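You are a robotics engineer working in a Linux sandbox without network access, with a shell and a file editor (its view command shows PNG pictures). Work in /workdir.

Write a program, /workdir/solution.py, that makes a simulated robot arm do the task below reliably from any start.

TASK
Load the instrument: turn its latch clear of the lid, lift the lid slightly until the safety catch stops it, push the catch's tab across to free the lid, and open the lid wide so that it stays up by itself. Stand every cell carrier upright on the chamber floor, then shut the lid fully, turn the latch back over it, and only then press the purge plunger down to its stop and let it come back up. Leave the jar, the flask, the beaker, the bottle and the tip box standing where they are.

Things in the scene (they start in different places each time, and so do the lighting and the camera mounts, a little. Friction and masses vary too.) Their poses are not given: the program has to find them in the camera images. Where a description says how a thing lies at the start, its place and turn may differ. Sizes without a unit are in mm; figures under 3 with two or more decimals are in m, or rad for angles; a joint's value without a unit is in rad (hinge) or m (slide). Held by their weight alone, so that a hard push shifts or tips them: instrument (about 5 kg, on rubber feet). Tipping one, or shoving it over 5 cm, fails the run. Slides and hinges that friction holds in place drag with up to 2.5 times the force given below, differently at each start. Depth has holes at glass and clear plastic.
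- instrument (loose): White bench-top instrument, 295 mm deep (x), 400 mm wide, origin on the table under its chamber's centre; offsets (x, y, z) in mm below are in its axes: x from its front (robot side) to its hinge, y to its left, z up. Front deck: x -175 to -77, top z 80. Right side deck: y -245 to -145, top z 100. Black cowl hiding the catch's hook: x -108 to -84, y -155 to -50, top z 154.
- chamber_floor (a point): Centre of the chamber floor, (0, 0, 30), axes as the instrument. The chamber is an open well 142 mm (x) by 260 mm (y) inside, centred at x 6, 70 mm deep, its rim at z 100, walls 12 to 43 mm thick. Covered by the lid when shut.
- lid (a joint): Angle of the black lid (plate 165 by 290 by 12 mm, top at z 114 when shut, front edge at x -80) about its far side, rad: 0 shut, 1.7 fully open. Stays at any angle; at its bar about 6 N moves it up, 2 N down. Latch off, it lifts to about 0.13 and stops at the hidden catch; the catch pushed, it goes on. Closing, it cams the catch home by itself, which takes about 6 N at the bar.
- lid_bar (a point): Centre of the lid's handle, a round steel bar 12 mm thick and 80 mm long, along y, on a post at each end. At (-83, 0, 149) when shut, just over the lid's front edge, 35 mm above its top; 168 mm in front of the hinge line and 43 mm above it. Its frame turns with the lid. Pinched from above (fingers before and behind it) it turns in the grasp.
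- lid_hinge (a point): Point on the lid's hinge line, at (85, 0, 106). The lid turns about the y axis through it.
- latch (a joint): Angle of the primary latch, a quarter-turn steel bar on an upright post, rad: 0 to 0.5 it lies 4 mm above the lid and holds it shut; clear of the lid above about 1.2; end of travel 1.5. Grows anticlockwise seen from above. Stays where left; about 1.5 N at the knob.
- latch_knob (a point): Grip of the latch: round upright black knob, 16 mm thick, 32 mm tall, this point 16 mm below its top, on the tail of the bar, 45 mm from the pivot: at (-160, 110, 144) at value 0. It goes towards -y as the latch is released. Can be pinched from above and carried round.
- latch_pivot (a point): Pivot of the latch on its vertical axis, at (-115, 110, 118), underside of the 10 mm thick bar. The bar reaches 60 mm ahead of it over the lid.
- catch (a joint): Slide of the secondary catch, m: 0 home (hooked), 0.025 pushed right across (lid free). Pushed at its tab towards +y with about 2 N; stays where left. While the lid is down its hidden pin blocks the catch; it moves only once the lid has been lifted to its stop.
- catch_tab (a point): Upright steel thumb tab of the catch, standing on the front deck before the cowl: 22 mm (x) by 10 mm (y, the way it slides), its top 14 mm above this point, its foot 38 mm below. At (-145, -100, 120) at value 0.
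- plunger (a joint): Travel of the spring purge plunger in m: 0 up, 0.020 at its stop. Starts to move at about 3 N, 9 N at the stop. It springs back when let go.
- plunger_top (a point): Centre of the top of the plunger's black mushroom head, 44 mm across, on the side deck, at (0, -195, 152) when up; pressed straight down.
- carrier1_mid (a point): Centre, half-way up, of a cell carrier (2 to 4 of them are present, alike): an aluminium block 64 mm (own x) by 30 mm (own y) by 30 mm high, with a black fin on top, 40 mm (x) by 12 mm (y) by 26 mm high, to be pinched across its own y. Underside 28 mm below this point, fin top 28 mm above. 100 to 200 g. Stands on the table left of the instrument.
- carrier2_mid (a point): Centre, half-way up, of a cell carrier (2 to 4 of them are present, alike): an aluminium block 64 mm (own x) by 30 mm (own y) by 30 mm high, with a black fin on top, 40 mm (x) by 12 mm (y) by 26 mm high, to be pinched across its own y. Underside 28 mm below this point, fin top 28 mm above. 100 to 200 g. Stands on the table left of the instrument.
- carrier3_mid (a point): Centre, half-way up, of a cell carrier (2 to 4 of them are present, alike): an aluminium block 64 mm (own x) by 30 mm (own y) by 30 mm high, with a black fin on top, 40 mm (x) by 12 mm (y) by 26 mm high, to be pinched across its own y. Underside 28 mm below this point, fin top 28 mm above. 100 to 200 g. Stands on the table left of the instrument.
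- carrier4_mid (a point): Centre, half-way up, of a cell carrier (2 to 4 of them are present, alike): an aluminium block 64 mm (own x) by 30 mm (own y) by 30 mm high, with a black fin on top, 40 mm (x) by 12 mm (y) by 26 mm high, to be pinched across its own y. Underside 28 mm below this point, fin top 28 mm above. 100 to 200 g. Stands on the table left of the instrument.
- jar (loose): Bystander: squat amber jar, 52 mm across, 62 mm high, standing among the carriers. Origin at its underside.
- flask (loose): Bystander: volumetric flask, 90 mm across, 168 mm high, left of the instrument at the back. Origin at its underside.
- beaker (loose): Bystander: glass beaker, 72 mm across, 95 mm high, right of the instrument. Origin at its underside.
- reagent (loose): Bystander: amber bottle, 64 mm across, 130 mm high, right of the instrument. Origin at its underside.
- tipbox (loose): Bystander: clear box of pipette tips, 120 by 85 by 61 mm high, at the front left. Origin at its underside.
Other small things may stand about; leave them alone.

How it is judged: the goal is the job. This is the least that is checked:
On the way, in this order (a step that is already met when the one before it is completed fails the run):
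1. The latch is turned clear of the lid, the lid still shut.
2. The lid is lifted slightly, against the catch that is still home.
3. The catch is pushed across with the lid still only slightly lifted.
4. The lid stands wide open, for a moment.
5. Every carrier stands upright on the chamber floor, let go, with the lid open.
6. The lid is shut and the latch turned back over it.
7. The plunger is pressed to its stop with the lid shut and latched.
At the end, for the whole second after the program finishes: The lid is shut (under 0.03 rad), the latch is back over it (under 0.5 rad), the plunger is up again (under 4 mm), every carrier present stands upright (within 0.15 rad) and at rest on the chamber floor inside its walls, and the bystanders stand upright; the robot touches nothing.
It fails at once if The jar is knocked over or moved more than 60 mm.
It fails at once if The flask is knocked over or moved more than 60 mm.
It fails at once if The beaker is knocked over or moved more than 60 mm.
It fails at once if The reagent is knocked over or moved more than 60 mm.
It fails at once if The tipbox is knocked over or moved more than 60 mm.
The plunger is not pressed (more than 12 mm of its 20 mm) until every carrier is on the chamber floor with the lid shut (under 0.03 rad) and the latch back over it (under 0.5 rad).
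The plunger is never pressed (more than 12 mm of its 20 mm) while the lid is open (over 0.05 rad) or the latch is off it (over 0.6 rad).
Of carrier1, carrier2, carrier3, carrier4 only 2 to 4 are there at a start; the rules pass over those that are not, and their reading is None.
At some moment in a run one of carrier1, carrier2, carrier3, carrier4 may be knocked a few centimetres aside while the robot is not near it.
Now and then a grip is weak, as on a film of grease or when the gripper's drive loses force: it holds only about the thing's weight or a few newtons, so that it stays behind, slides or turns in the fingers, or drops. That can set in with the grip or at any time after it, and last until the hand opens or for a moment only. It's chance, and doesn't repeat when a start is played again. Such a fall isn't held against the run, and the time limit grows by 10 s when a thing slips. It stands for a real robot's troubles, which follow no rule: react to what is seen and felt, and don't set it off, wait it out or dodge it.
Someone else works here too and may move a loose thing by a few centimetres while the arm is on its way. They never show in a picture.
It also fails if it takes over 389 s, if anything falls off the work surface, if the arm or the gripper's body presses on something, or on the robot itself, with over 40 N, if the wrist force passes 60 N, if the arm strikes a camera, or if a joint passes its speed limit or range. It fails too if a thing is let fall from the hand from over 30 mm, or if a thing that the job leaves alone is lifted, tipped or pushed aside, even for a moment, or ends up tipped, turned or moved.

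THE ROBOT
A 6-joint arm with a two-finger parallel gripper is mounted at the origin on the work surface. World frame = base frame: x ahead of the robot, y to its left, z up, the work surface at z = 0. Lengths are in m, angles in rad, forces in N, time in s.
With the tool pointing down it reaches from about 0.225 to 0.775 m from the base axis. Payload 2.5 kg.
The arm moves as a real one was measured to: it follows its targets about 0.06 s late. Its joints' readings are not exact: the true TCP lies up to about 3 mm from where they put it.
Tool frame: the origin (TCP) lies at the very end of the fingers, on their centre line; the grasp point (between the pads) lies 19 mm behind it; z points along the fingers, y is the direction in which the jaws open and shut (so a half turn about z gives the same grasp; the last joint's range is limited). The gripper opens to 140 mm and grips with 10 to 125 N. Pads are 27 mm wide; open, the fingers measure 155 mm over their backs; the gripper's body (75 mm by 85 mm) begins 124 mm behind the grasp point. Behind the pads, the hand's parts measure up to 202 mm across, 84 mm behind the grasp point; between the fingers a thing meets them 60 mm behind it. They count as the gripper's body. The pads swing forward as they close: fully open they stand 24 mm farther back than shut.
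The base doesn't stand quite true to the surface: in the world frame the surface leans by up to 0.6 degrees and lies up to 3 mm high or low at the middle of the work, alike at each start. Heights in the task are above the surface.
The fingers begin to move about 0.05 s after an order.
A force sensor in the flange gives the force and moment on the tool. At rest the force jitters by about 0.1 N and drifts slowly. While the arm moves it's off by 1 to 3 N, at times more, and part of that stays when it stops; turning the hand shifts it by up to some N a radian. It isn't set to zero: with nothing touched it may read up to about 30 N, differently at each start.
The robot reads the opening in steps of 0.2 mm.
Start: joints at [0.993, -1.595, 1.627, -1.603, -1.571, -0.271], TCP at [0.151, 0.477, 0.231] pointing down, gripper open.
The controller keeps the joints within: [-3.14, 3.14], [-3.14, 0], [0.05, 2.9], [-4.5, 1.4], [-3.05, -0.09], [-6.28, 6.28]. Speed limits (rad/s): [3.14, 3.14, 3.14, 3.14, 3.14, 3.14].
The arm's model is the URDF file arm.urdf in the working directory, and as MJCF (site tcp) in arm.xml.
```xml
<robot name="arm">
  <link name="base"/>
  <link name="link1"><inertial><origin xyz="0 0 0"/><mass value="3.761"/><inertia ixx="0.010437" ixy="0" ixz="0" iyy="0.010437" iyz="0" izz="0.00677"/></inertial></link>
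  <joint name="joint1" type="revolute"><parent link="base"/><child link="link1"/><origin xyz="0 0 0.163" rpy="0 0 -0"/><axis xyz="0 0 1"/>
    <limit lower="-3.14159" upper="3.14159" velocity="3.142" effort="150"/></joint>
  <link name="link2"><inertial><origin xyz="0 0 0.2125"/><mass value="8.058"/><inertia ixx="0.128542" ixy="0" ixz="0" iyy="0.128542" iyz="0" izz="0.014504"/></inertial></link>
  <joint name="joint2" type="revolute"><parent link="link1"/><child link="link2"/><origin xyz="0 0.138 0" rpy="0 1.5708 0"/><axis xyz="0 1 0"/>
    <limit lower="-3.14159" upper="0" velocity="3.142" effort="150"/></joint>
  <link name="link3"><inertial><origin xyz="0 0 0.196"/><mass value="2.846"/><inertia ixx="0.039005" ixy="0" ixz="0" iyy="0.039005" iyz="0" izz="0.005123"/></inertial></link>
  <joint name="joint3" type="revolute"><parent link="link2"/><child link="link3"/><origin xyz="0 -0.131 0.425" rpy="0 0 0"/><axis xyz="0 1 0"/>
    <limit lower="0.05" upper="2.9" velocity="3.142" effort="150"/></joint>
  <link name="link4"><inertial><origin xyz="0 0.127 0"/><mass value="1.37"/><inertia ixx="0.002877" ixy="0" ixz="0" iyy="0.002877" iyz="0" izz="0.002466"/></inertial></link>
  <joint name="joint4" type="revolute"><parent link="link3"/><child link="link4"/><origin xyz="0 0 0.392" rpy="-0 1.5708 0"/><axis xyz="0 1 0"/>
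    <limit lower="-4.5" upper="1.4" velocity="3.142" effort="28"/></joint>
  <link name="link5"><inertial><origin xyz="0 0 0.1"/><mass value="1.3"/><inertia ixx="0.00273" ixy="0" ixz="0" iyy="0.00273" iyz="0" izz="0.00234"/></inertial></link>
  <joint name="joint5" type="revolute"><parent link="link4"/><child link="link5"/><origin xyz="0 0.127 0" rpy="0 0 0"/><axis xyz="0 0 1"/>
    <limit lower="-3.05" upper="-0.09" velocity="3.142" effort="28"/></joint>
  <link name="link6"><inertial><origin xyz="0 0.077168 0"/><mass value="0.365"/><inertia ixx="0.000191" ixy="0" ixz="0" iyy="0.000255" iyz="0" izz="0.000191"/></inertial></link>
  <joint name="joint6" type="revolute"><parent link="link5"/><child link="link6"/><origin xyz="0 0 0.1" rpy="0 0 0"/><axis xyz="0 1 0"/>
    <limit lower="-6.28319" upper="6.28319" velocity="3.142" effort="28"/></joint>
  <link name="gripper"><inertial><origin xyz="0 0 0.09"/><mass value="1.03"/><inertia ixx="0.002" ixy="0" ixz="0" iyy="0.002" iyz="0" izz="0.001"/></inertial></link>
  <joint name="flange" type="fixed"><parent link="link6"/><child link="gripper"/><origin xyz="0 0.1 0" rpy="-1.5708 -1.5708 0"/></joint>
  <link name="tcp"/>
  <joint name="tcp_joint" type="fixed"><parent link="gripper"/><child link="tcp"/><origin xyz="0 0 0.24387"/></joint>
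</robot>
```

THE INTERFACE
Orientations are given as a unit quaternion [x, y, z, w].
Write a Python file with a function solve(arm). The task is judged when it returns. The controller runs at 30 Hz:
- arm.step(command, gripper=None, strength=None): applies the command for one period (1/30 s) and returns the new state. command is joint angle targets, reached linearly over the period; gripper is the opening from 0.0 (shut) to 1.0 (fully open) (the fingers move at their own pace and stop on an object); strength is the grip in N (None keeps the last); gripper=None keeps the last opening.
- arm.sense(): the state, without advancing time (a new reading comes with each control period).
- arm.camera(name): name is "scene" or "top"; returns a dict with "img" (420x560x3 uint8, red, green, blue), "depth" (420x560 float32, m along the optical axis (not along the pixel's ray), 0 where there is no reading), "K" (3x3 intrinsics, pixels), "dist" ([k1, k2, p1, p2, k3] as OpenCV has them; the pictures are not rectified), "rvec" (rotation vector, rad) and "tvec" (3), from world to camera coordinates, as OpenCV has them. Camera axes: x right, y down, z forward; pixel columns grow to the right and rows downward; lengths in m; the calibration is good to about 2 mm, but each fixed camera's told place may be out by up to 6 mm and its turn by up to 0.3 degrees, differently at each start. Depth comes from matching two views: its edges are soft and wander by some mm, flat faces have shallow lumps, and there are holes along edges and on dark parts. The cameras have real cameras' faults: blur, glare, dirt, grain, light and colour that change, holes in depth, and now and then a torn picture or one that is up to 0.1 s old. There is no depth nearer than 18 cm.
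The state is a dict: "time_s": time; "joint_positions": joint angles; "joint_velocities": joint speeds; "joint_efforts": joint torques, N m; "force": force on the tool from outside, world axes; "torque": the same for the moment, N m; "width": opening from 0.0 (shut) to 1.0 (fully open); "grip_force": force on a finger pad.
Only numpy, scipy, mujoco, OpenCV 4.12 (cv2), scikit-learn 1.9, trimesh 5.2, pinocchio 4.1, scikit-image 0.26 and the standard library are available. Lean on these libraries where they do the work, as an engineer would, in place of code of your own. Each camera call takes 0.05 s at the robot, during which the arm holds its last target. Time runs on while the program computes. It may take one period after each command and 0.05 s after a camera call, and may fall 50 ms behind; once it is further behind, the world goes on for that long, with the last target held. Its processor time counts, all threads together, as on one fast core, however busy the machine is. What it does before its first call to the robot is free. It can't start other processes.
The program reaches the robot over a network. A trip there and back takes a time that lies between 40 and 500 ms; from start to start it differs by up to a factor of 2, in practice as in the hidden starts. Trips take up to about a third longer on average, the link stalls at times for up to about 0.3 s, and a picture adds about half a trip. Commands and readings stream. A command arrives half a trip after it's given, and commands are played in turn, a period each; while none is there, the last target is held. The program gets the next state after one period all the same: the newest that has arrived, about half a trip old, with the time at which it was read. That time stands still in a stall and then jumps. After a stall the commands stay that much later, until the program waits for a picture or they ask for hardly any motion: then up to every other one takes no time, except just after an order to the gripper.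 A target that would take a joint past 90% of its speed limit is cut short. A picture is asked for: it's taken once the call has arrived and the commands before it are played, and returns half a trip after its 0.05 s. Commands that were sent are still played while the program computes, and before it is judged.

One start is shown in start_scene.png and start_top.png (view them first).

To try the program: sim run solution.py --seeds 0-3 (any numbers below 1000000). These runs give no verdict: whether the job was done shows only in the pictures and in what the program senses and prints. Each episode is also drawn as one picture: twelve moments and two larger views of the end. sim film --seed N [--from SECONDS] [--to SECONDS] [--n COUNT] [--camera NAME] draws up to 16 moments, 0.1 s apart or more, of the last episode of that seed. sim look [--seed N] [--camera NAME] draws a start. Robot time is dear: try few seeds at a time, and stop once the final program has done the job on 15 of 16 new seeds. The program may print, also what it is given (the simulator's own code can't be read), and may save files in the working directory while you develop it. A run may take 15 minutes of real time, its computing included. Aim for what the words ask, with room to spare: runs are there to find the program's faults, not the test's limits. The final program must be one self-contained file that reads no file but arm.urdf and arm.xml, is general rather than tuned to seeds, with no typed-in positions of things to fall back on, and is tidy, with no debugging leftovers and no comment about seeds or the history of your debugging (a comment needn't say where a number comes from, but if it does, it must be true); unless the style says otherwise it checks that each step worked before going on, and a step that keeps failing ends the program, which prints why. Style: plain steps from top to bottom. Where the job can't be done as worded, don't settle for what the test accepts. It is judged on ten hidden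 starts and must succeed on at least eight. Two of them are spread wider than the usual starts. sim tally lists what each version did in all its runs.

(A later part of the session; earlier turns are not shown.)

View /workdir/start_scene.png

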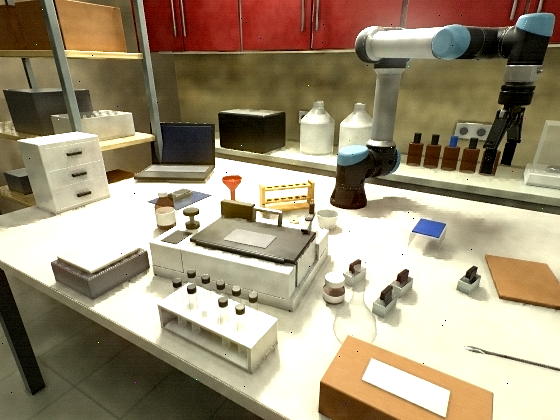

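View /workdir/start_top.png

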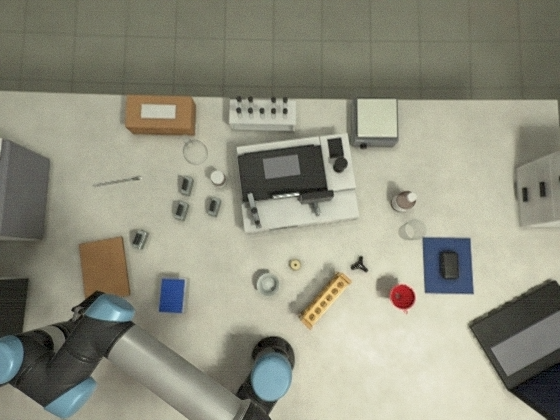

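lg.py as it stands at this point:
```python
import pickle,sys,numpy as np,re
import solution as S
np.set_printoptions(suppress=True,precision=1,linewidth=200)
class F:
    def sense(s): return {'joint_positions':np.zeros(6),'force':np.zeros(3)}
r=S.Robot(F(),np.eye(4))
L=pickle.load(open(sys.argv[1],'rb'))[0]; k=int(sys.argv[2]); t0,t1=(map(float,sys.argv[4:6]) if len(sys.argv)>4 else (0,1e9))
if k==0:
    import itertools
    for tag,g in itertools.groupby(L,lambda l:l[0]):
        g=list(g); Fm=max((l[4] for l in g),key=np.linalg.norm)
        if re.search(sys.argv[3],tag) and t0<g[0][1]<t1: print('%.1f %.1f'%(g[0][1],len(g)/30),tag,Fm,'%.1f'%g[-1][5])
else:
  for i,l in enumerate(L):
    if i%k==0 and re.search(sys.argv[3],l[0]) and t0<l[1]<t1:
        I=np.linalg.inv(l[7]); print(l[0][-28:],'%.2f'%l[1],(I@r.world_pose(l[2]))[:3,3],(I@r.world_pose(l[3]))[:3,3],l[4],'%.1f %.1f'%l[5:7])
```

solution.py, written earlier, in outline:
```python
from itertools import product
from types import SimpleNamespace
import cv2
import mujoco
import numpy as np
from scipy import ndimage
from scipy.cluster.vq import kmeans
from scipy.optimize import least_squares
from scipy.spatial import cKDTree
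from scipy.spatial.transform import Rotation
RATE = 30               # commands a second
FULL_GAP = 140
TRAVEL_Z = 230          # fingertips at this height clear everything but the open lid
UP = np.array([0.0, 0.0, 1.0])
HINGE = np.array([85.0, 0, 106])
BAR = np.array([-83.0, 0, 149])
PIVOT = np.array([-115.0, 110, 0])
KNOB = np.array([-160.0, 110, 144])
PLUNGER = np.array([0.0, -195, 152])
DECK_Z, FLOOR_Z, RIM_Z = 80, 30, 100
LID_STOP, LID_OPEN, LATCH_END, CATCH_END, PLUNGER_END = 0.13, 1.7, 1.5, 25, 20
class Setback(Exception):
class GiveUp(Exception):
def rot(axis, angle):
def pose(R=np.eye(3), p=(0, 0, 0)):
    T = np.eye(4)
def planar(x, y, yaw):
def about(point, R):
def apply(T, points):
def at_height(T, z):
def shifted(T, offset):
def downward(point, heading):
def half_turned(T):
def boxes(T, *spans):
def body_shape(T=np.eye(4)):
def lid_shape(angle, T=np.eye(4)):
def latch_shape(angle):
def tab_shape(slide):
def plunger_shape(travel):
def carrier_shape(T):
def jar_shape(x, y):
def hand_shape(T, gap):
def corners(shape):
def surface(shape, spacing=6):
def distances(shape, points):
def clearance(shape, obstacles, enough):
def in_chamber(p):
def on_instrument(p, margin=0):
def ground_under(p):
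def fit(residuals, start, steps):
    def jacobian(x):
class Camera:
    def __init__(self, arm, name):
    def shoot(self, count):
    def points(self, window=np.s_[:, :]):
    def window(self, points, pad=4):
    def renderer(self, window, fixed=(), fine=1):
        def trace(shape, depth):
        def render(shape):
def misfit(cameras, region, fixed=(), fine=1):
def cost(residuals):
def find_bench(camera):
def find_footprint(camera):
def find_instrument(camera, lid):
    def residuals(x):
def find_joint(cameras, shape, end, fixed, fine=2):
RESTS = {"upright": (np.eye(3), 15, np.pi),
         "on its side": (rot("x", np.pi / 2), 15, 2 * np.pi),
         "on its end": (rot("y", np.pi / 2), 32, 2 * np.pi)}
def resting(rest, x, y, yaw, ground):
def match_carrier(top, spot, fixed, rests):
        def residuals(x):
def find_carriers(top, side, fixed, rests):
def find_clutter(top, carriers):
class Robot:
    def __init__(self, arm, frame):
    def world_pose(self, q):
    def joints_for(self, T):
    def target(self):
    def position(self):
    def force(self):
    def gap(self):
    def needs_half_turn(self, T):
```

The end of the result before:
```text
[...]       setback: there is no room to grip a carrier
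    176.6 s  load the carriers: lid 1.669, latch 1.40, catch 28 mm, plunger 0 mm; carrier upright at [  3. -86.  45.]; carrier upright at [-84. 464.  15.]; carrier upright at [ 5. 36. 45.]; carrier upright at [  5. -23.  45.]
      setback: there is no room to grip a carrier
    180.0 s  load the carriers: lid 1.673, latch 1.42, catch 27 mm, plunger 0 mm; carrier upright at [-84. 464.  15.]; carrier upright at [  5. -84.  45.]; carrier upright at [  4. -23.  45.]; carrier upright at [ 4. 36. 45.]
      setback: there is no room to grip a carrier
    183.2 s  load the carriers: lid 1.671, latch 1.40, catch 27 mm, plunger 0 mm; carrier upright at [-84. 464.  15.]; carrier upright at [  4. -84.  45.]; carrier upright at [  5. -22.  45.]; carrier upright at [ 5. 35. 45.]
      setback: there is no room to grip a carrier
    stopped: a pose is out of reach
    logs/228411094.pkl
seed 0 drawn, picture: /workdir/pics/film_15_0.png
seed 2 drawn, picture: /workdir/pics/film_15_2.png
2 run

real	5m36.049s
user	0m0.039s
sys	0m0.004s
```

```bash
cd /workdir; python lg.py logs/228152474.pkl 0 . ; python lg.py logs/228152474.pkl 4 . 36 46; python lg.py logs/228411094.pkl 0 . 29 135
```

View /workdir/pics/film_15_2.png

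```text
3.4 0.0 touch_up_frame/reach/set_gap [-0.1 -0.   0. ] 140.0
3.4 0.3 touch_up_frame/reach/travel/rise/move [-0.1 -0.2 -1.3] 111.5
3.7 1.9 touch_up_frame/reach/travel/move [ 12.  -10.6   0.1] 0.0
5.9 0.0 touch_up_frame/reach/tare/settle [ 9.9 -8.9  0.3] 0.0
6.0 0.2 touch_up_frame/reach/tare [ 9.8 -8.9  0.1] 0.0
6.2 1.6 touch_up_frame/reach/move [-0.   0.8  1.3] 0.0
7.8 0.3 touch_up_frame/tare/settle [ 0.1  0.4 -0.2] 0.0
8.0 0.2 touch_up_frame/tare [0.2 0.2 0.3] 0.0
8.2 3.9 touch_up_frame/feel/creep [-2.5  0.   6.9] 0.0
12.2 0.0 touch_up_frame/relax [-3.1  0.2  7.6] 0.0
12.2 0.0 touch_up_frame/leave/open_to/set_gap [-5.2  0.1 11.5] 0.0
12.2 0.0 touch_up_frame/leave/open_to [-5.9  0.  13.2] 0.0
12.3 1.2 touch_up_frame/leave/move [-9.7 -0.  21.2] 0.0
13.5 0.0 touch_up_frame/reach/set_gap [-0.4  0.5 -0.3] 0.0
13.5 0.4 touch_up_frame/reach/travel/rise/move [-1.  -0.9 -2.1] 49.6
14.0 1.8 touch_up_frame/reach/travel/move [-11.5   9.    1.6] 50.0
16.1 0.0 touch_up_frame/reach/tare/settle [-11.5   8.9  -0. ] 50.0
16.2 0.2 touch_up_frame/reach/tare [-11.9   8.9  -0.1] 50.0
16.4 0.9 touch_up_frame/reach/move [0.  0.3 1.2] 50.0
17.3 0.3 touch_up_frame/tare/settle [ 0.  -0.8 -0.8] 50.0
17.6 0.2 touch_up_frame/tare [-0.3 -0.7 -0.6] 50.0
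17.8 0.0 touch_up_frame/centre/pinch/set_gap [0.1 0.1 0. ] 50.0
17.8 0.8 touch_up_frame/centre/pinch [-23.5  -1.   11.9] 11.9
18.6 3.0 touch_up_frame/centre [-19.2  -1.   12.1] 11.2
21.6 0.0 touch_up_frame/leave/open_to/set_gap [0.1 0.8 0.9] 11.2
21.6 0.3 touch_up_frame/leave/open_to [0.7 1.  0.4] 31.8
21.9 0.5 touch_up_frame/leave/move [0.4 1.2 0.7] 31.9
22.5 0.0 touch_up_frame/reach/set_gap [ 0.5  0.8 -2.7] 31.9
22.5 0.4 touch_up_frame/reach/travel/rise/move [-0.1  1.  -1.7] 41.9
22.9 1.9 touch_up_frame/reach/travel/move [12.4 -7.7  0.9] 135.0
25.3 0.0 touch_up_frame/reach/tare/settle [11.3 -8.1  0.8] 135.0
25.3 0.2 touch_up_frame/reach/tare [11.6 -8.2  0.6] 135.0
25.6 0.9 touch_up_frame/reach/move [ 0.1 -1.4 -0.2] 135.0
26.4 0.3 touch_up_frame/tare/settle [ 0.5 -0.5 -0.2] 135.0
26.7 0.2 touch_up_frame/tare [ 0.4 -0.6 -0.1] 135.0
26.9 0.0 touch_up_frame/centre/pinch/set_gap [-0.   0.1 -0.1] 135.0
26.9 0.8 touch_up_frame/centre/pinch [-2.   1.6  2.7] 104.5
27.7 1.0 touch_up_frame/centre [-0.8  1.8  2.9] 104.5
28.7 0.0 touch_up_frame/leave/open_to/set_gap [-0.8  0.2  2.9] 104.5
28.7 0.4 touch_up_frame/leave/open_to [-0.9  0.4  3. ] 124.7
29.1 0.5 touch_up_frame/leave/move [-0.9  1.8 -1.7] 125.0
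29.6 0.5 look/park/rise/move [ 0.1  1.5 -2.7] 125.0
30.1 1.7 look/park/move [-9.5 10.7 -0.6] 125.0
31.8 0.5 look/park/tare/settle [-10.4  11.4   0.1] 125.0
32.3 0.2 look/park/tare [-9.7  9.3  0.3] 125.0
34.7 0.0 turn_latch/reach/set_gap [-0.1 -0.1  0.2] 125.0
34.7 1.7 turn_latch/reach/travel/move [10.1 -8.8  0.6] 38.0
36.8 0.0 turn_latch/reach/tare/settle [ 8.9 -7.5  0.1] 38.0
36.8 0.2 turn_latch/reach/tare [ 9.1 -7.5  0.2] 38.0
37.0 0.9 turn_latch/reach/move [ 0.6 -0.3  0.8] 38.0
37.9 0.0 turn_latch/open_to/set_gap [-0.4 -0.3  0.5] 38.0
37.9 0.3 turn_latch/open_to [0.1 1.6 0.2] 18.1
38.2 2.4 turn_latch [-11.3   9.8   2.3] 18.1
40.6 0.0 turn_latch/relax [-11.7   9.5   1.8] 18.1
40.6 0.7 back_out/settle [-12.2   9.5   2.4] 18.1
41.4 0.0 back_out/open_to/set_gap [-6.9  6.  -1.5] 18.1
41.4 0.3 back_out/open_to [-9.9  7.7 -0.4] 27.2
41.7 0.6 back_out/move [-10.    7.9  -0.4] 28.0
42.3 0.5 look/park/rise/move [-10.    7.4  -2. ] 28.0
42.7 1.4 look/park/move [-17.   11.7  -0.2] 28.0
44.1 0.1 look/park/move/relax [-13.3  10.6   0.1] 28.0
turn_latch/reach/travel/move 36.02 [-159.6  103.9  229.1] [-187.9  125.3  229.9] [10.5 -8.1  0.5] 38.0 0.0
turn_latch/reach/travel/move 36.17 [-159.6  103.9  211.9] [-163.1  106.3  229.8] [10.3 -8.  -0.2] 38.0 0.0
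turn_latch/reach/travel/move 36.29 [-159.6  103.9  189.5] [-159.2  103.7  227.2] [ 9.1 -7.3  1.6] 38.0 0.0
turn_latch/reach/tare/settle 36.75 [-159.6  103.9  182. ] [-159.6  103.8  181.9] [ 8.9 -7.5  0.1] 38.0 0.0
turn_latch/reach/tare 36.89 [-159.6  103.9  182. ] [-159.6  103.9  182. ] [ 9.2 -7.4  0.3] 38.0 0.0
turn_latch/reach/move 37.02 [-159.6  103.9  181.3] [-159.6  103.9  182. ] [0.1 0.1 0.1] 38.0 0.0
turn_latch/reach/move 37.14 [-159.6  103.9  176.3] [-159.6  103.9  182. ] [0.  0.1 0.2] 38.0 0.0
turn_latch/reach/move 37.28 [-159.6  103.9  168.1] [-159.5  103.9  180.8] [ 0.4 -0.2  0.1] 38.0 0.0
turn_latch/reach/move 37.42 [-159.6  103.9  158.3] [-159.5  103.9  175.3] [0.8 0.2 0.3] 38.0 0.0
turn_latch/reach/move 37.54 [-159.6  103.9  148.7] [-159.5  103.9  167.3] [ 0.6 -0.7 -0.2] 38.0 0.0
turn_latch/reach/move 37.69 [-159.6  103.9  141.1] [-159.6  103.9  156.2] [ 0.2 -0.3  0.1] 38.0 0.0
turn_latch/reach/move 37.83 [-159.6  103.9  137.2] [-159.6  103.8  146.9] [ 0.1  0.5 -0.2] 38.0 0.0
turn_latch/open_to 37.94 [-159.6  103.9  137. ] [-159.6  103.8  140.6] [0.3 0.2 0.3] 38.0 0.0
turn_latch/open_to 38.08 [-159.6  103.9  137. ] [-159.7  103.8  137. ] [ 0.   0.1 -0.1] 38.0 0.0
turn_latch/open_to 38.22 [-159.6  103.9  137. ] [-159.6  103.9  137. ] [0.1 1.6 0.2] 18.1 0.9
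turn_latch 38.34 [-159.5  103.4  137. ] [-159.6  104.   137. ] [ 0.5  1.  -0.1] 18.1 0.7
turn_latch 38.48 [-159.3  102.2  137. ] [-159.6  104.   137. ] [ 0.5  1.6 -0.3] 18.1 0.8
turn_latch 38.62 [-158.9  100.2  137. ] [-159.5  103.6  137. ] [ 0.3  3.3 -0.7] 18.1 1.5
turn_latch 38.74 [-158.3   97.7  137. ] [-159.3  102.4  137. ] [ 0.4  4.3 -0.6] 18.1 1.6
turn_latch 38.88 [-157.3   94.7  137. ] [-158.9  100.3  137. ] [-0.5  4.  -0.2] 18.1 1.6
turn_latch 39.02 [-156.    91.4  137. ] [-158.3   97.7  137. ] [-0.6  5.2 -0.1] 18.1 1.6
turn_latch 39.15 [-154.2   87.8  137. ] [-157.3   94.7  137. ] [-1.8  6.4 -0.2] 18.1 1.7
turn_latch 39.29 [-151.9   84.2  137. ] [-155.8   91.1  137. ] [-2.7  6.3  0.4] 18.1 1.7
turn_latch 39.42 [-149.2   80.7  137. ] [-154.1   87.7  137. ] [-4.   6.2  1.2] 18.1 1.7
turn_latch 39.56 [-146.1   77.5  137. ] [-151.6   83.9  137. ] [-4.2  7.6  0.9] 18.1 1.8
turn_latch 39.69 [-142.7   74.5  137. ] [-148.8   80.4  137. ] [-4.7  7.9  1.6] 18.1 1.8
turn_latch 39.83 [-139.   72.  137.] [-145.6   77.1  137. ] [-7.3  7.6  1.3] 18.1 1.8
turn_latch 39.94 [-135.3   69.9  137. ] [-142.6   74.6  137. ] [-6.9  8.4  1.3] 18.1 1.7
turn_latch 40.08 [-131.7   68.2  137. ] [-138.8   71.9  137. ] [-9.3  8.1  1.6] 18.1 1.7
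turn_latch 40.22 [-128.3   67.   137. ] [-135.1   69.9  137. ] [-9.9  8.8  2.5] 18.1 1.7
turn_latch 40.33 [-125.3   66.2  137. ] [-131.9   68.5  137. ] [-10.    9.4   1.4] 18.1 1.7
turn_latch 40.48 [-122.7   65.7  137. ] [-128.1   67.1  137. ] [-10.3   8.8   2.6] 18.1 1.6
turn_latch/relax 40.61 [-126.    66.6  137. ] [-125.3   66.4  137. ] [-11.7   9.5   1.8] 18.1 1.6
back_out/settle 40.76 [-126.    66.6  137. ] [-122.5   65.8  137. ] [-12.2   9.5   2.4] 18.1 1.6
back_out/settle 40.89 [-126.    66.6  137. ] [-125.4   66.3  137.1] [-7.2  5.9 -2. ] 18.1 1.8
back_out/settle 41.02 [-126.    66.6  137. ] [-125.7   66.3  137.1] [-6.6  5.9 -1.7] 18.1 1.6
back_out/settle 41.16 [-126.    66.6  137. ] [-125.7   66.3  137.1] [-6.7  5.8 -1.3] 18.1 1.5
back_out/settle 41.29 [-126.    66.6  137. ] [-125.7   66.3  137.1] [-6.9  6.  -1.4] 18.1 1.5
back_out/open_to 41.42 [-126.    66.6  137. ] [-125.7   66.3  137.1] [-6.9  6.  -1.4] 18.1 1.5
back_out/open_to 41.56 [-126.    66.6  137. ] [-125.7   66.3  137.1] [-7.   6.  -1.4] 18.1 1.5
back_out/move 41.67 [-126.    66.6  137.4] [-126.    66.5  137. ] [-9.7  7.7 -0.3] 27.9 0.0
back_out/move 41.82 [-126.    66.6  144.3] [-126.    66.6  137. ] [-9.7  7.7 -0.3] 28.0 0.0
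back_out/move 41.95 [-126.    66.6  156.1] [-126.1   66.5  138. ] [-9.5  7.1 -1.1] 28.0 0.0
back_out/move 42.08 [-126.    66.6  167.1] [-126.1   66.5  145.8] [-8.8  7.9 -0.9] 28.0 0.0
back_out/move 42.23 [-126.    66.6  172. ] [-126.    66.6  158.6] [-8.6  8.3 -0.1] 28.0 0.0
look/park/rise/move 42.35 [-126.    66.6  183.5] [-125.9   66.6  168.3] [-9.1  7.5 -0.4] 28.0 0.0
look/park/rise/move 42.48 [-126.    66.6  207.2] [-126.    66.6  172.6] [-9.2  7.3 -1.4] 28.0 0.0
look/park/rise/move 42.62 [-126.    66.6  226.8] [-126.3   66.5  187.9] [-9.2  7.5 -1. ] 28.0 0.0
look/park/move 42.75 [-128.6   68.6  230. ] [-126.    66.6  210.5] [-9.6  7.7 -0.4] 28.0 0.0
look/park/move 42.88 [-147.9   83.8  230. ] [-125.7   66.6  227.6] [-9.3  8.3  1.1] 28.0 0.0
look/park/move 43.02 [-182.7  111.1  230. ] [-131.4   70.8  229.9] [-7.7  6.8 -0.2] 28.0 0.0
look/park/move 43.15 [-229.   147.5  230. ] [-152.3   87.2  229.8] [-7.4  7.2 -1.1] 28.0 0.0
look/park/move 43.28 [-282.8  189.7  230. ] [-189.   116.1  229.9] [-8.4  4.9  1.1] 28.0 0.0
look/park/move 43.42 [-340.1  234.7  230. ] [-236.5  153.6  230. ] [-8.7  6.9 -0.8] 28.0 0.0
look/park/move 43.53 [-396.9  279.3  230. ] [-283.9  190.9  230. ] [-9.5  7.1  0. ] 28.0 0.0
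look/park/move 43.69 [-449.2  320.3  230. ] [-351.9  244.4  230.1] [-7.8  6.9  0.2] 28.0 0.0
look/park/move 43.82 [-493.   354.7  230. ] [-404.7  285.7  230.2] [-8.9  8.2  0.4] 28.0 0.0
look/park/move 43.88 [-524.3  379.3  230. ] [-428.   304.   230.2] [-8.1  6.6  0.4] 28.0 0.0
look/park/move/relax 44.08 [-511.4  370.6  230.3] [-492.2  353.9  230. ] [-13.3  10.6   0.1] 28.0 0.0
29.2 0.3 look/park/tare/settle [ 2.5  2.4 -1.2] 125.0
29.5 0.2 look/park/tare [ 2.6  1.2 -0.1] 125.0
31.6 0.0 turn_latch/reach/set_gap [-0.1 -0.1 -0.1] 125.0
31.6 1.8 turn_latch/reach/travel/move [ 5.2 -9.4 -1. ] 38.0
33.8 0.0 turn_latch/reach/tare/settle [-2.2 -1.7 -0.1] 38.0
33.8 0.2 turn_latch/reach/tare [-2.7 -1.5  0.2] 38.0
34.0 0.9 turn_latch/reach/move [-0.5  0.2 -2. ] 38.0
34.9 0.0 turn_latch/open_to/set_gap [ 0.1 -0.4  0.2] 38.0
34.9 0.4 turn_latch/open_to [-0.3 -3.5  0.2] 18.4
35.3 2.7 turn_latch [-0.6  5.2  1.6] 17.9
38.0 0.7 turn_latch/settle [-0.6  4.3  2.2] 17.9
38.7 0.0 turn_latch/leave/open_to/set_gap [-0.6  3.9  1.1] 17.9
38.7 0.3 turn_latch/leave/open_to [-0.3  4.2  1.1] 31.3
39.0 0.5 turn_latch/leave/move [ 3.3  2.6 -0.9] 31.9
39.5 0.4 look/park/rise/move [ 3.   3.1 -2.1] 31.9
40.0 1.5 look/park/move [-3.8  8.3  0.3] 31.9
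41.5 0.4 look/park/tare/settle [ 2.2  3.4 -1.5] 31.9
41.9 0.2 look/park/tare [ 2.6  1.6 -0.4] 31.9
43.5 0.0 lift_lid_to_stop/take_bar/reach/set_gap [-0.1  0.1  0. ] 31.9
43.5 3.1 lift_lid_to_stop/take_bar/reach/travel/move [-8.   0.2  0.3] 34.1
47.1 0.0 lift_lid_to_stop/take_bar/reach/tare/settle [-5.   1.6 -0.1] 34.1
47.1 0.2 lift_lid_to_stop/take_bar/reach/tare [-5.2  1.5 -0. ] 34.1
47.3 0.9 lift_lid_to_stop/take_bar/reach/move [ 1.1 -0.8  0.5] 34.1
48.2 0.0 lift_lid_to_stop/take_bar/pinch/set_gap [-0.  -0.2 -0.2] 34.1
48.3 0.6 lift_lid_to_stop/take_bar/pinch [-0.3  0.3  5.4] 10.6
48.8 1.1 lift_lid_to_stop/swing_lid [  2.3  -1.5 -10.7] 10.6
49.9 6.0 lift_lid_to_stop/creep_lid/creep [  0.4  -2.  -15.6] 10.6
55.9 0.0 lift_lid_to_stop/relax [  0.3  -1.9 -15.2] 10.6
56.0 0.0 lift_lid_to_stop/leave/open_to/set_gap [  0.4  -2.  -15.2] 10.6
56.0 0.3 lift_lid_to_stop/leave/open_to [  0.3  -1.9 -15.4] 31.9
56.3 0.5 lift_lid_to_stop/leave/move [-0.   0.6 -1.7] 31.9
56.9 0.3 look/park/rise/move [ 1.   1.2 -1.5] 31.9
57.2 2.7 look/park/move [ 2.7 -6.9 -0.5] 31.9
59.9 0.3 look/park/tare/settle [ 5.2 -1.3  1.1] 31.9
60.2 0.2 look/park/tare [ 4.8 -1.1  0. ] 31.9
62.0 0.0 push_catch/reach/set_gap [ 0.  -0.1 -0.1] 31.9
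62.0 2.3 push_catch/reach/travel/move [  3.7 -14.1   1.5] 0.0
64.7 0.0 push_catch/reach/tare/settle [-2.5 -1.2  0.2] 0.0
64.7 0.2 push_catch/reach/tare [-2.6 -1.4  0.7] 0.0
64.9 1.2 push_catch/reach/move [ 1.1 -0.4 -1.1] 0.0
66.1 3.2 push_catch/feel/creep [  1.4 -11.8  -6.1] -0.0
69.2 0.3 push_catch/move [  0.9 -13.6  -6.5] -0.0
69.6 0.0 push_catch/leave/open_to/set_gap [-0.2  0.6 -0.8] -0.0
69.6 0.0 push_catch/leave/open_to [ 0.1  0.2 -0.4] -0.0
69.6 0.7 push_catch/leave/move [-1.2  1.3 -0.1] -0.0
70.4 0.5 look/park/rise/move [ 0.1 -0.9 -2.8] -0.0
70.8 1.8 look/park/move [4.1 2.2 3.4] -0.0
72.6 0.3 look/park/tare/settle [ 2.5  2.5 -1.3] -0.0
72.9 0.2 look/park/tare [ 3.5  1.3 -0.1] -0.0
74.6 0.0 open_lid/take_bar/reach/set_gap [0.3 0.1 0.2] -0.0
74.7 3.0 open_lid/take_bar/reach/travel/move [-5.9  1.7  1.6] 34.1
78.0 0.0 open_lid/take_bar/reach/tare/settle [-5.   1.4 -0.1] 34.1
78.0 0.3 open_lid/take_bar/reach/tare [-5.2  1.4 -0.2] 34.1
78.3 0.9 open_lid/take_bar/reach/move [-0.   0.7  1.6] 34.1
79.2 0.0 open_lid/take_bar/pinch/set_gap [0.3 0.1 0.2] 34.1
79.2 0.6 open_lid/take_bar/pinch [4.3 1.1 3.7] 10.1
79.8 3.9 open_lid/creep_lid/creep [  4.1  -1.1 -12.5] 10.1
83.7 5.3 open_lid/swing_lid [-21.3   1.2  16.4] 10.1
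88.9 0.7 open_lid/settle [-7.4 -2.7  4.2] 10.1
89.7 0.0 open_lid/leave/open_to/set_gap [-7.1 -2.5  4.2] 10.1
89.7 0.3 open_lid/leave/open_to [-7.1 -2.7  4.3] 29.3
90.0 0.5 open_lid/leave/move [-0.9  0.8 -2.2] 30.0
90.5 2.7 look/park/move [ 7.1 -2.5 -1.1] 30.0
93.2 0.3 look/park/tare/settle [ 4.9 -1.3  0. ] 30.0
93.5 0.2 look/park/tare [ 5.1 -1.4  0.1] 30.0
95.6 0.0 move_a_carrier/set_gap [-0.1 -0.1  0. ] 30.0
95.7 2.1 move_a_carrier/travel/move [-4.1 -1.6 -1.3] 36.0
98.3 0.0 move_a_carrier/tare/settle [-3.4 -1.2  0.2] 36.0
98.3 0.2 move_a_carrier/tare [-3.5 -1.4  0.1] 36.0
98.5 1.7 move_a_carrier/move [-0.3 -0.4  1.4] 36.0
100.3 0.3 move_a_carrier/settle [ 0.2 -0.9 -0.1] 36.0
100.5 0.0 move_a_carrier/pinch/set_gap [-0.   0.2  0.1] 36.0
100.6 0.6 move_a_carrier/pinch [ 0.8  0.1 -0. ] 10.8
101.2 4.9 move_a_carrier/move [ 1.1  4.2 -1.7] 10.8
106.0 0.0 move_a_carrier/set_gap [ 0.8  0.5 -1.7] 10.8
106.1 0.4 move_a_carrier/tare/settle [ 0.1  1.4 -3. ] 10.8
106.5 0.2 move_a_carrier/tare [ 0.3 -0.1 -1.6] 10.8
106.7 3.5 move_a_carrier/feel/creep [-1.2  0.6  5. ] 10.8
110.2 0.0 move_a_carrier/relax [-1.3  0.6  6.6] 10.8
110.3 0.0 move_a_carrier/open_to/set_gap [-1.6  0.8  8.7] 10.8
110.3 0.3 move_a_carrier/open_to [-3.1  0.9 16.8] 25.8
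110.6 0.5 move_a_carrier/move [ 0.1 -0.3  1.3] 26.1
111.1 0.7 look/park/rise/move [-1.5 -1.5 -0.7] 26.1
111.8 2.0 look/park/move [ 5.7 -4.2  1.5] 26.1
113.8 0.3 look/park/tare/settle [2.1 4.2 1.5] 26.1
114.1 0.2 look/park/tare [3.4 1.4 0.8] 26.1
116.4 0.0 move_a_carrier/set_gap [ 0.  -0.1  0.1] 26.1
116.5 2.0 move_a_carrier/travel/move [-3.5 -2.9  1.7] 36.0
119.1 0.0 move_a_carrier/tare/settle [-2.4 -1.3  0.9] 36.0
119.1 0.2 move_a_carrier/tare [-2.7 -1.4  1. ] 36.0
119.3 1.9 move_a_carrier/move [-0.1 -1.4  0.8] 36.0
121.2 0.2 move_a_carrier/settle [-0.  -0.5 -0.7] 36.0
121.4 0.0 move_a_carrier/pinch/set_gap [-0.1 -0.3 -0.3] 36.0
121.5 0.6 move_a_carrier/pinch [ 0.1  0.1 -0.5] 10.8
122.1 4.5 move_a_carrier/move [-0.2 -0.3 -3.5] 10.6
126.6 0.0 move_a_carrier/set_gap [ 0.7  0.7 -2.4] 10.6
126.6 0.3 move_a_carrier/tare/settle [ 0.3 -0.  -3.1] 10.6
126.9 0.2 move_a_carrier/tare [-0.3 -0.4 -1.5] 10.6
127.1 3.6 move_a_carrier/feel/creep [-1.5  0.2  7.5] 10.6
130.7 0.0 move_a_carrier/relax [-1.9  0.1  9.7] 10.6
130.8 0.0 move_a_carrier/open_to/set_gap [-2.3  0.5 12.6] 10.6
130.8 0.3 move_a_carrier/open_to [-4.2  0.9 22.4] 25.8
131.1 0.5 move_a_carrier/move [ 0.3 -0.1  1.4] 26.1
131.6 0.7 look/park/rise/move [ 2.1  1.4 -1.1] 26.1
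132.3 1.9 look/park/move [5.5 0.5 1.3] 26.1
134.2 0.3 look/park/tare/settle [1.8 2.6 1.7] 26.1
134.5 0.2 look/park/tare [3.3 1.8 1.1] 26.1
```

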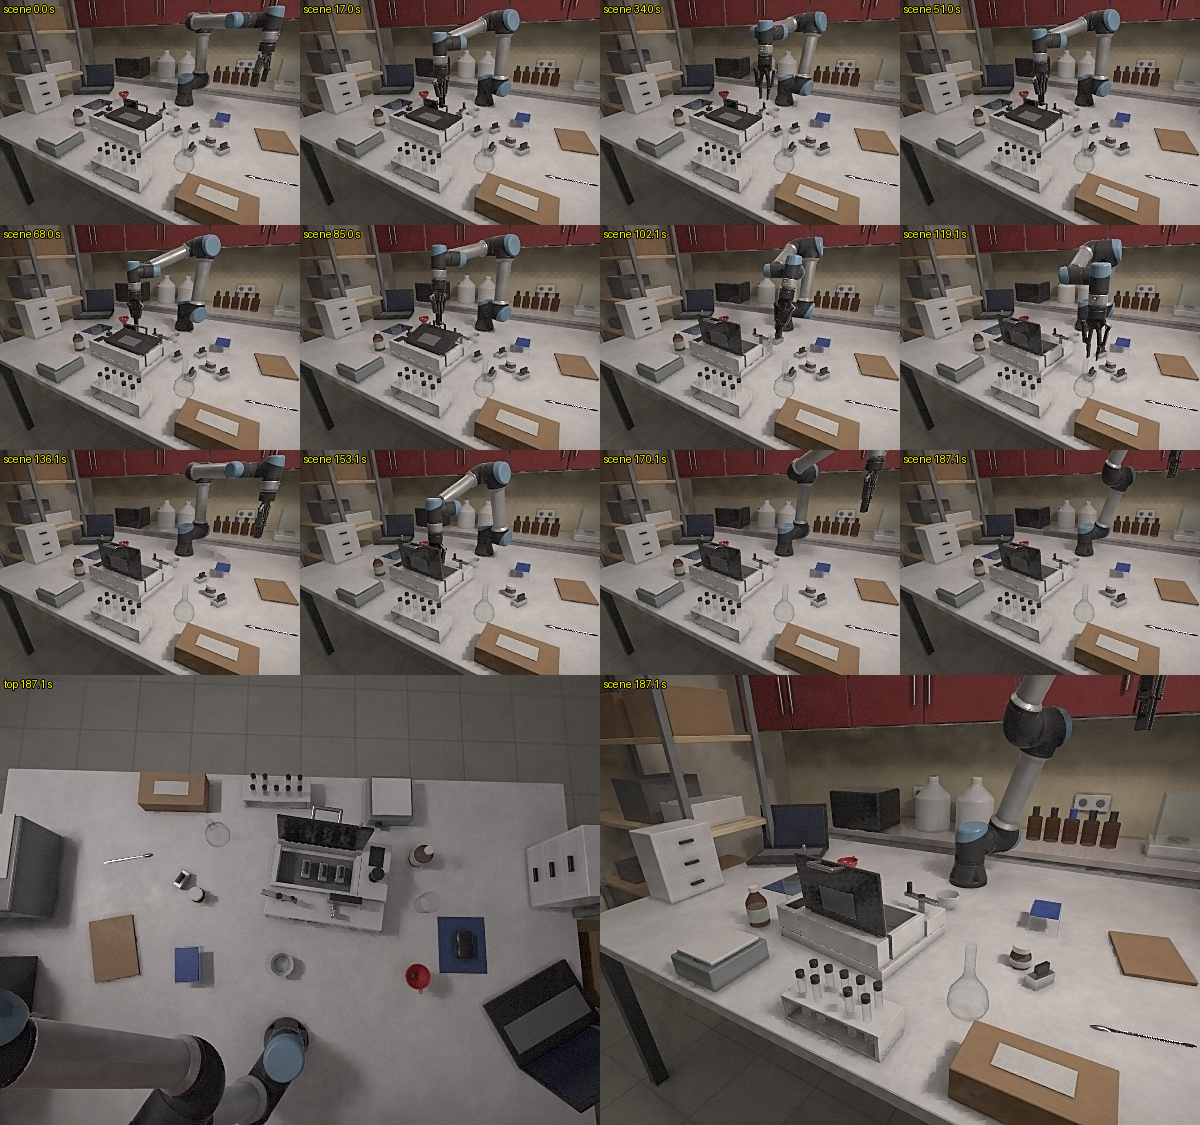

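```bash
cd /workdir; python lg.py logs/228411094.pkl 6 . 48.5 56.5; python lg.py logs/228411094.pkl 7 . 79.5 90; python lg.py logs/228152474.pkl 5 . 17.8 21.7
cat > bias.py <<'E'
import pickle,sys,numpy as np
import solution as S
np.set_printoptions(suppress=True,precision=1,linewidth=200)
class F:
    def sense(s): return {'joint_positions':np.zeros(6),'force':np.zeros(3)}
r=S.Robot(F(),np.eye(4))
for f in sys.argv[1:]:
    L=pickle.load(open(f,'rb'))[0]; R0=r.world_pose(L[0][3])[:3,:3]; A=[];y=[]
    for a,b in zip(L,L[1:]):
        if a[0].endswith('tare') and not b[0].endswith('tare'):
            R=r.world_pose(a[3])[:3,:3]
            if abs(R-R0).max()>.2: A.append(R-R0); y.append(a[7][:3,:3]@a[4])
            R0=R
    A=np.vstack(A); y=np.concatenate(y); b=np.linalg.solve(A.T@A+.01*np.eye(3),A.T@y); print(b,y.std(),(y-A@b).std())
E
python bias.py logs/*
```

```text
t_lid_to_stop/take_bar/pinch 48.57 [-83.    0.  132.1] [-83.    0.  132.1] [-0.   0.1  1.5] 10.6 22.2
t_lid_to_stop/take_bar/pinch 48.77 [-83.    0.  132.1] [-83.   -0.  132.1] [-0.1  0.   1.4] 10.6 22.2
lift_lid_to_stop/swing_lid 48.97 [-82.7   0.  133.1] [-83.   -0.  132.1] [-0.1  0.1  1.4] 10.6 22.2
lift_lid_to_stop/swing_lid 49.17 [-81.8   0.  136.2] [-83.    0.  132.4] [ 2.8 -0.8 -8.3] 10.6 21.4
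lift_lid_to_stop/swing_lid 49.37 [-80.5   0.  140.3] [-82.3  -0.  135. ] [ 2.3 -1.1 -9.6] 10.6 21.4
lift_lid_to_stop/swing_lid 49.57 [-79.2   0.  144.1] [-81.2  -0.  138.9] [ 2.7 -1.2 -9.1] 10.6 21.3
lift_lid_to_stop/swing_lid 49.77 [-78.3   0.  146.6] [-79.9   0.  142.8] [  1.2  -0.6 -10.1] 10.6 21.2
_lid_to_stop/creep_lid/creep 49.95 [-78.1   0.  146.9] [-79.    0.  145.4] [ 1.2 -1.  -9.5] 10.6 21.2
_lid_to_stop/creep_lid/creep 50.16 [-77.9   0.  147.6] [-78.7  -0.  146.2] [ 1.2 -1.4 -9.8] 10.6 21.2
_lid_to_stop/creep_lid/creep 50.35 [-77.7   0.  148.1] [-78.5   0.  146.7] [ 0.9 -1.2 -9.3] 10.6 21.2
_lid_to_stop/creep_lid/creep 50.57 [-77.6   0.  148.4] [-78.3   0.  147.2] [ 1.  -0.9 -9.7] 10.6 21.2
_lid_to_stop/creep_lid/creep 50.76 [-77.4   0.  148.8] [-78.2   0.  147.5] [  0.9  -0.9 -10. ] 10.6 21.2
_lid_to_stop/creep_lid/creep 50.97 [-77.2   0.  149.4] [-78.   0. 148.] [ 0.7 -0.9 -9.8] 10.6 21.1
_lid_to_stop/creep_lid/creep 51.17 [-77.    0.  149.8] [-77.8   0.  148.5] [ 0.4 -0.7 -9.4] 10.6 21.1
_lid_to_stop/creep_lid/creep 51.36 [-76.9   0.  150.2] [-77.7   0.  148.9] [ 0.6 -0.7 -9.9] 10.6 21.1
_lid_to_stop/creep_lid/creep 51.56 [-76.7   0.  150.6] [-77.5   0.  149.3] [ 0.9 -0.9 -9.8] 10.6 21.1
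_lid_to_stop/creep_lid/creep 51.76 [-76.5   0.  151.1] [-77.3   0.  149.8] [ 0.2 -1.1 -9.4] 10.6 21.1
_lid_to_stop/creep_lid/creep 51.96 [-76.4   0.  151.5] [-77.2   0.  150.2] [ 0.3 -1.  -9.2] 10.6 21.1
_lid_to_stop/creep_lid/creep 52.17 [-76.2   0.  151.9] [-77.    0.  150.6] [ 0.8 -0.5 -8.4] 10.6 21.2
_lid_to_stop/creep_lid/creep 52.36 [-76.    0.  152.3] [-76.9   0.  151. ] [ 0.3 -1.1 -9.5] 10.6 21.1
_lid_to_stop/creep_lid/creep 52.55 [-75.9   0.  152.7] [-76.7   0.  151.4] [ 0.3 -1.  -9.6] 10.6 21.1
_lid_to_stop/creep_lid/creep 52.74 [-75.7   0.  153.1] [-76.6   0.  151.8] [-0.3 -1.1 -9.7] 10.6 21.1
_lid_to_stop/creep_lid/creep 52.97 [-75.5   0.  153.5] [-76.4   0.  152.2] [-0.2 -1.4 -9.5] 10.6 21.1
_lid_to_stop/creep_lid/creep 53.16 [-75.4   0.  153.9] [-76.2   0.  152.6] [-0.1 -1.2 -9.6] 10.6 21.1
_lid_to_stop/creep_lid/creep 53.37 [-75.2   0.  154.2] [-76.1   0.  153. ] [-0.3 -0.9 -9.4] 10.6 21.1
_lid_to_stop/creep_lid/creep 53.57 [-75.    0.  154.7] [-75.9   0.  153.4] [ -0.7  -0.9 -10.2] 10.6 21.1
_lid_to_stop/creep_lid/creep 53.76 [-74.9   0.  155. ] [-75.8   0.  153.7] [-0.3 -0.8 -9.7] 10.6 21.1
_lid_to_stop/creep_lid/creep 53.97 [-74.7   0.  155.4] [-75.6   0.  154. ] [ -0.4  -1.  -10.3] 10.6 21.0
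_lid_to_stop/creep_lid/creep 54.17 [-74.6   0.  155.6] [-75.6   0.  154.3] [ -0.3  -1.5 -12.6] 10.6 20.8
_lid_to_stop/creep_lid/creep 54.37 [-74.6   0.  155.7] [-75.5   0.  154.4] [ -0.1  -1.6 -13.6] 10.6 20.7
_lid_to_stop/creep_lid/creep 54.55 [-74.6   0.  155.8] [-75.5   0.  154.4] [ -0.   -1.6 -14.1] 10.6 20.7
_lid_to_stop/creep_lid/creep 54.76 [-74.5   0.  155.8] [-75.5   0.  154.5] [  0.2  -1.7 -14.6] 10.6 20.6
_lid_to_stop/creep_lid/creep 54.97 [-74.5   0.  155.9] [-75.5   0.  154.5] [  0.1  -1.7 -15.2] 10.6 20.6
_lid_to_stop/creep_lid/creep 55.14 [-74.5   0.  155.9] [-75.5   0.  154.5] [  0.3  -2.  -15.1] 10.6 20.6
_lid_to_stop/creep_lid/creep 55.37 [-74.5   0.  155.9] [-75.5   0.  154.5] [  0.4  -1.9 -15.5] 10.6 20.5
_lid_to_stop/creep_lid/creep 55.57 [-74.5   0.  155.9] [-75.5   0.  154.5] [  0.1  -1.8 -15.3] 10.6 20.5
_lid_to_stop/creep_lid/creep 55.76 [-74.5   0.  155.9] [-75.5   0.  154.5] [  0.2  -1.8 -15.4] 10.6 20.5
o_stop/leave/open_to/set_gap 55.97 [-75.5   0.  154.5] [-75.5   0.  154.5] [  0.4  -2.  -15.2] 10.6 20.5
ft_lid_to_stop/leave/open_to 56.17 [-75.5   0.  154.5] [-75.6  -0.  154.2] [ 1.4 -0.6 -3.6] 11.4 8.8
lift_lid_to_stop/leave/move 56.37 [-75.5   0.  156.5] [-75.5   0.  154.5] [ 0.3  0.4 -0.5] 31.9 0.0
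open_lid/take_bar/pinch 79.58 [-75.8   0.  152.8] [-75.6   0.  152.9] [2.2 0.8 0.1] 10.1 31.0
open_lid/creep_lid/creep 79.82 [-75.7   0.  153.1] [-75.6   0.  152.9] [ 2.1  0.6 -0.2] 10.1 31.0
open_lid/creep_lid/creep 80.05 [-75.1   0.  154.5] [-75.6   0.  153.1] [ 3.1  0.2 -5.9] 10.1 30.5
open_lid/creep_lid/creep 80.28 [-74.7   0.  155.3] [-75.3   0.  153.9] [ 4.1 -0.6 -9.9] 10.1 30.1
open_lid/creep_lid/creep 80.52 [-74.5   0.  156. ] [-75.    0.  154.6] [  4.3  -0.9 -10.4] 10.1 30.1
open_lid/creep_lid/creep 80.74 [-74.2   0.  156.6] [-74.7   0.  155.3] [  3.8  -0.9 -11. ] 10.1 30.1
open_lid/creep_lid/creep 80.97 [-73.9   0.  157.3] [-74.4   0.  155.8] [  4.1  -0.9 -11.2] 10.1 30.0
open_lid/creep_lid/creep 81.22 [-73.6   0.  157.9] [-74.2   0.  156.5] [  4.   -1.1 -10.8] 10.1 30.0
open_lid/creep_lid/creep 81.45 [-73.3   0.  158.6] [-73.9   0.  157.2] [  4.1  -0.8 -11.1] 10.1 30.0
open_lid/creep_lid/creep 81.67 [-73.    0.  159.2] [-73.6   0.  157.8] [  4.1  -0.6 -11.8] 10.1 30.0
open_lid/creep_lid/creep 81.92 [-72.8   0.  159.7] [-73.3   0.  158.4] [  4.2  -1.1 -11.7] 10.1 30.0
open_lid/creep_lid/creep 82.15 [-72.5   0.  160.3] [-73.1   0.  158.9] [  4.   -1.1 -12.3] 10.1 30.0
open_lid/creep_lid/creep 82.38 [-72.3   0.  160.8] [-72.9   0.1 159.4] [  4.   -1.1 -12.1] 10.1 29.9
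open_lid/creep_lid/creep 82.61 [-72.    0.  161.3] [-72.6   0.1 159.9] [  4.2  -1.1 -12.5] 10.1 29.9
open_lid/creep_lid/creep 82.85 [-72.    0.  161.4] [-72.4   0.1 160.4] [  3.4  -0.7 -11.8] 10.1 29.9
open_lid/creep_lid/creep 83.08 [-72.    0.  161.4] [-72.4   0.1 160.5] [  3.4  -0.9 -12. ] 10.1 29.9
open_lid/creep_lid/creep 83.32 [-72.    0.  161.4] [-72.4   0.1 160.5] [  3.4  -0.9 -11.9] 10.1 29.9
open_lid/creep_lid/creep 83.54 [-72.    0.  161.4] [-72.4   0.1 160.5] [  3.5  -0.9 -12. ] 10.1 29.9
open_lid/swing_lid 83.78 [-71.8   0.  161.8] [-72.4   0.1 160.5] [  3.3  -0.9 -11.9] 10.1 29.9
open_lid/swing_lid 84.01 [-70.4   0.  164.6] [-72.2   0.1 160.9] [  3.9  -1.1 -12. ] 10.1 29.9
open_lid/swing_lid 84.25 [-67.7   0.  169.7] [-70.8   0.1 163.8] [  2.9  -0.7 -11.9] 10.1 29.9
open_lid/swing_lid 84.47 [-63.6   0.  176.8] [-68.4   0.1 168.6] [  1.5  -0.7 -11.2] 10.1 29.8
open_lid/swing_lid 84.71 [-58.    0.  185.4] [-64.5   0.1 175.6] [ -0.8  -0.8 -10.2] 10.1 29.7
open_lid/swing_lid 84.95 [-50.8   0.  195.1] [-59.    0.1 184.4] [-5.5 -0.9 -8. ] 10.1 29.8
open_lid/swing_lid 85.17 [-41.9   0.  205.5] [-52.7   0.  193.5] [-10.1  -0.1  -4.6] 10.1 29.9
open_lid/swing_lid 85.42 [-31.2   0.  216. ] [-43.5   0.  204.7] [-17.7   0.2   1.8] 10.1 30.5
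open_lid/swing_lid 85.65 [-18.9   0.  226.3] [-32.7  -0.  215.5] [-17.2   0.6   3.8] 10.1 30.3
open_lid/swing_lid 85.88 [ -5.1   0.  235.8] [-20.3  -0.1 226.1] [-18.6   0.4   7.4] 10.1 30.4
open_lid/swing_lid 86.11 [ 10.    0.  244.2] [ -6.8  -0.1 235.6] [-19.9   1.   11.3] 10.1 30.5
open_lid/swing_lid 86.35 [ 26.    0.  251.2] [  9.1  -0.2 244.8] [-18.5   0.8  15.2] 10.1 30.8
open_lid/swing_lid 86.58 [ 42.6   0.  256.6] [ 24.8  -0.3 251.5] [-13.8  -0.2  10.9] 10.1 30.7
open_lid/swing_lid 86.81 [ 59.2   0.  260.3] [ 41.4  -0.3 256.8] [-12.6  -1.    7.2] 10.1 30.9
open_lid/swing_lid 87.05 [ 75.5   0.  262.4] [ 58.7  -0.4 260.6] [-10.7  -0.5   6.4] 10.1 31.0
open_lid/swing_lid 87.28 [ 91.   0. 263.] [ 75.2  -0.4 262.8] [-8.8 -0.8  4.1] 10.1 30.8
open_lid/swing_lid 87.52 [105.3   0.  262.4] [ 90.7  -0.5 263.3] [-9.4 -2.1  3.6] 10.1 31.1
open_lid/swing_lid 87.75 [118.1   0.  260.9] [105.   -0.5 262.7] [-7.9 -1.6  5.2] 10.1 31.4
open_lid/swing_lid 87.98 [129.    0.  258.8] [117.8  -0.5 261.1] [-7.7 -2.6  4.8] 10.1 31.5
open_lid/swing_lid 88.22 [137.9   0.  256.6] [128.8  -0.6 259. ] [-7.2 -2.6  4.7] 10.1 31.6
open_lid/swing_lid 88.44 [144.5   0.  254.7] [137.3  -0.6 256.9] [-7.  -2.4  3.2] 10.1 31.8
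open_lid/swing_lid 88.68 [148.6   0.  253.3] [144.2  -0.6 254.9] [-6.7 -2.2  3.9] 10.1 31.8
open_lid/swing_lid 88.92 [150.    0.  252.9] [148.2  -0.6 253.5] [-7.2 -3.3  4.1] 10.1 32.0
open_lid/settle 89.15 [150.    0.  252.9] [149.6  -0.6 253.1] [-7.4 -2.4  4.3] 10.1 31.9
open_lid/settle 89.38 [150.    0.  252.9] [149.7  -0.6 253.1] [-7.  -2.5  4. ] 10.1 31.9
open_lid/settle 89.62 [150.    0.  252.9] [149.7  -0.6 253.1] [-7.1 -2.7  4.3] 10.1 31.9
open_lid/leave/open_to 89.84 [150.    0.  252.9] [149.6  -0.6 253.1] [-7.3 -2.6  3.9] 10.1 31.9
touch_up_frame/centre/pinch 17.84 [-83.   0. 134.] [-83.   0. 134.] [-0.1  0.2 -0. ] 50.0 0.0
touch_up_frame/centre/pinch 18.00 [-83.   0. 134.] [-83.   0. 134.] [0.1 0.2 0.1] 47.8 0.0
touch_up_frame/centre/pinch 18.18 [-83.   0. 134.] [-84.4   0.  133.8] [-19.2  -0.6  13.2] 12.6 9.7
touch_up_frame/centre/pinch 18.33 [-83.   0. 134.] [-84.7   0.  133.9] [-18.9  -0.9  12. ] 11.9 9.7
touch_up_frame/centre/pinch 18.48 [-83.   0. 134.] [-84.7   0.  133.9] [-19.1  -0.8  11.9] 11.9 9.7
touch_up_frame/centre 18.67 [-86.3   0.  134. ] [-84.7   0.  133.9] [-19.2  -0.8  12. ] 11.9 9.7
touch_up_frame/centre 18.83 [-87.2   0.  134. ] [-85.5  -0.1 134. ] [-5.2  0.   2.8] 11.2 9.7
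touch_up_frame/centre 19.01 [-85.3   0.  134. ] [-86.2  -0.1 134.1] [13.4  0.1 -8.3] 11.2 9.7
touch_up_frame/centre 19.17 [-84.6   0.  134. ] [-85.8  -0.  134. ] [ 4.1  0.6 -1.3] 11.2 10.2
touch_up_frame/centre 19.32 [-85.8   0.  134. ] [-85.4   0.  133.9] [-9.1  0.3  6.7] 11.2 11.0
touch_up_frame/centre 19.51 [-86.5   0.  134. ] [-85.6  -0.  134. ] [-2.9  0.1  2.4] 11.2 10.6
touch_up_frame/centre 19.68 [-85.6   0.  134. ] [-85.9  -0.1 134.1] [ 6.7  0.6 -3.7] 11.2 10.3
touch_up_frame/centre 19.84 [-85.1   0.  134. ] [-85.8  -0.1 134. ] [ 2.6  0.7 -0.7] 11.2 10.5
touch_up_frame/centre 20.00 [-85.7   0.  134. ] [-85.5  -0.  134. ] [-4.2  0.7  4. ] 11.2 10.9
touch_up_frame/centre 20.18 [-86.1   0.  134. ] [-85.6  -0.  134. ] [-1.5  0.7  1.9] 11.2 10.7
touch_up_frame/centre 20.33 [-85.7   0.  134. ] [-85.8  -0.  134. ] [ 3.1  0.6 -1.1] 11.2 10.4
touch_up_frame/centre 20.52 [-85.4   0.  134. ] [-85.8  -0.  134. ] [1.5 0.4 0.1] 11.2 10.5
touch_up_frame/centre 20.66 [-85.6   0.  134. ] [-85.6  -0.  134. ] [-1.4  0.5  1.8] 11.2 10.7
touch_up_frame/centre 20.85 [-85.9   0.  134. ] [-85.7  -0.  134. ] [-1.   0.4  1.7] 11.2 10.7
touch_up_frame/centre 21.00 [-85.7   0.  134. ] [-85.7  -0.  134. ] [1.1 0.5 0.1] 11.2 10.5
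touch_up_frame/centre 21.18 [-85.5   0.  134. ] [-85.7  -0.  134. ] [0.9 0.5 0.3] 11.2 10.6
touch_up_frame/centre 21.34 [-85.7   0.  134. ] [-85.7  -0.  134. ] [-0.7  0.5  1.5] 11.2 10.6
touch_up_frame/centre 21.52 [-85.8   0.  134. ] [-85.7  -0.  134. ] [-0.4  0.6  1.5] 11.2 10.6
touch_up_frame/leave/open_to 21.68 [-83.1   0.  134. ] [-83.  -0. 134.] [0.8 0.5 0.1] 11.2 10.6
[10.  -1.4  0.3] 7.744032789795602 0.2700121354303229
[-0.5  2.5 -1.7] 2.294002929804859 0.40293503197254676
```

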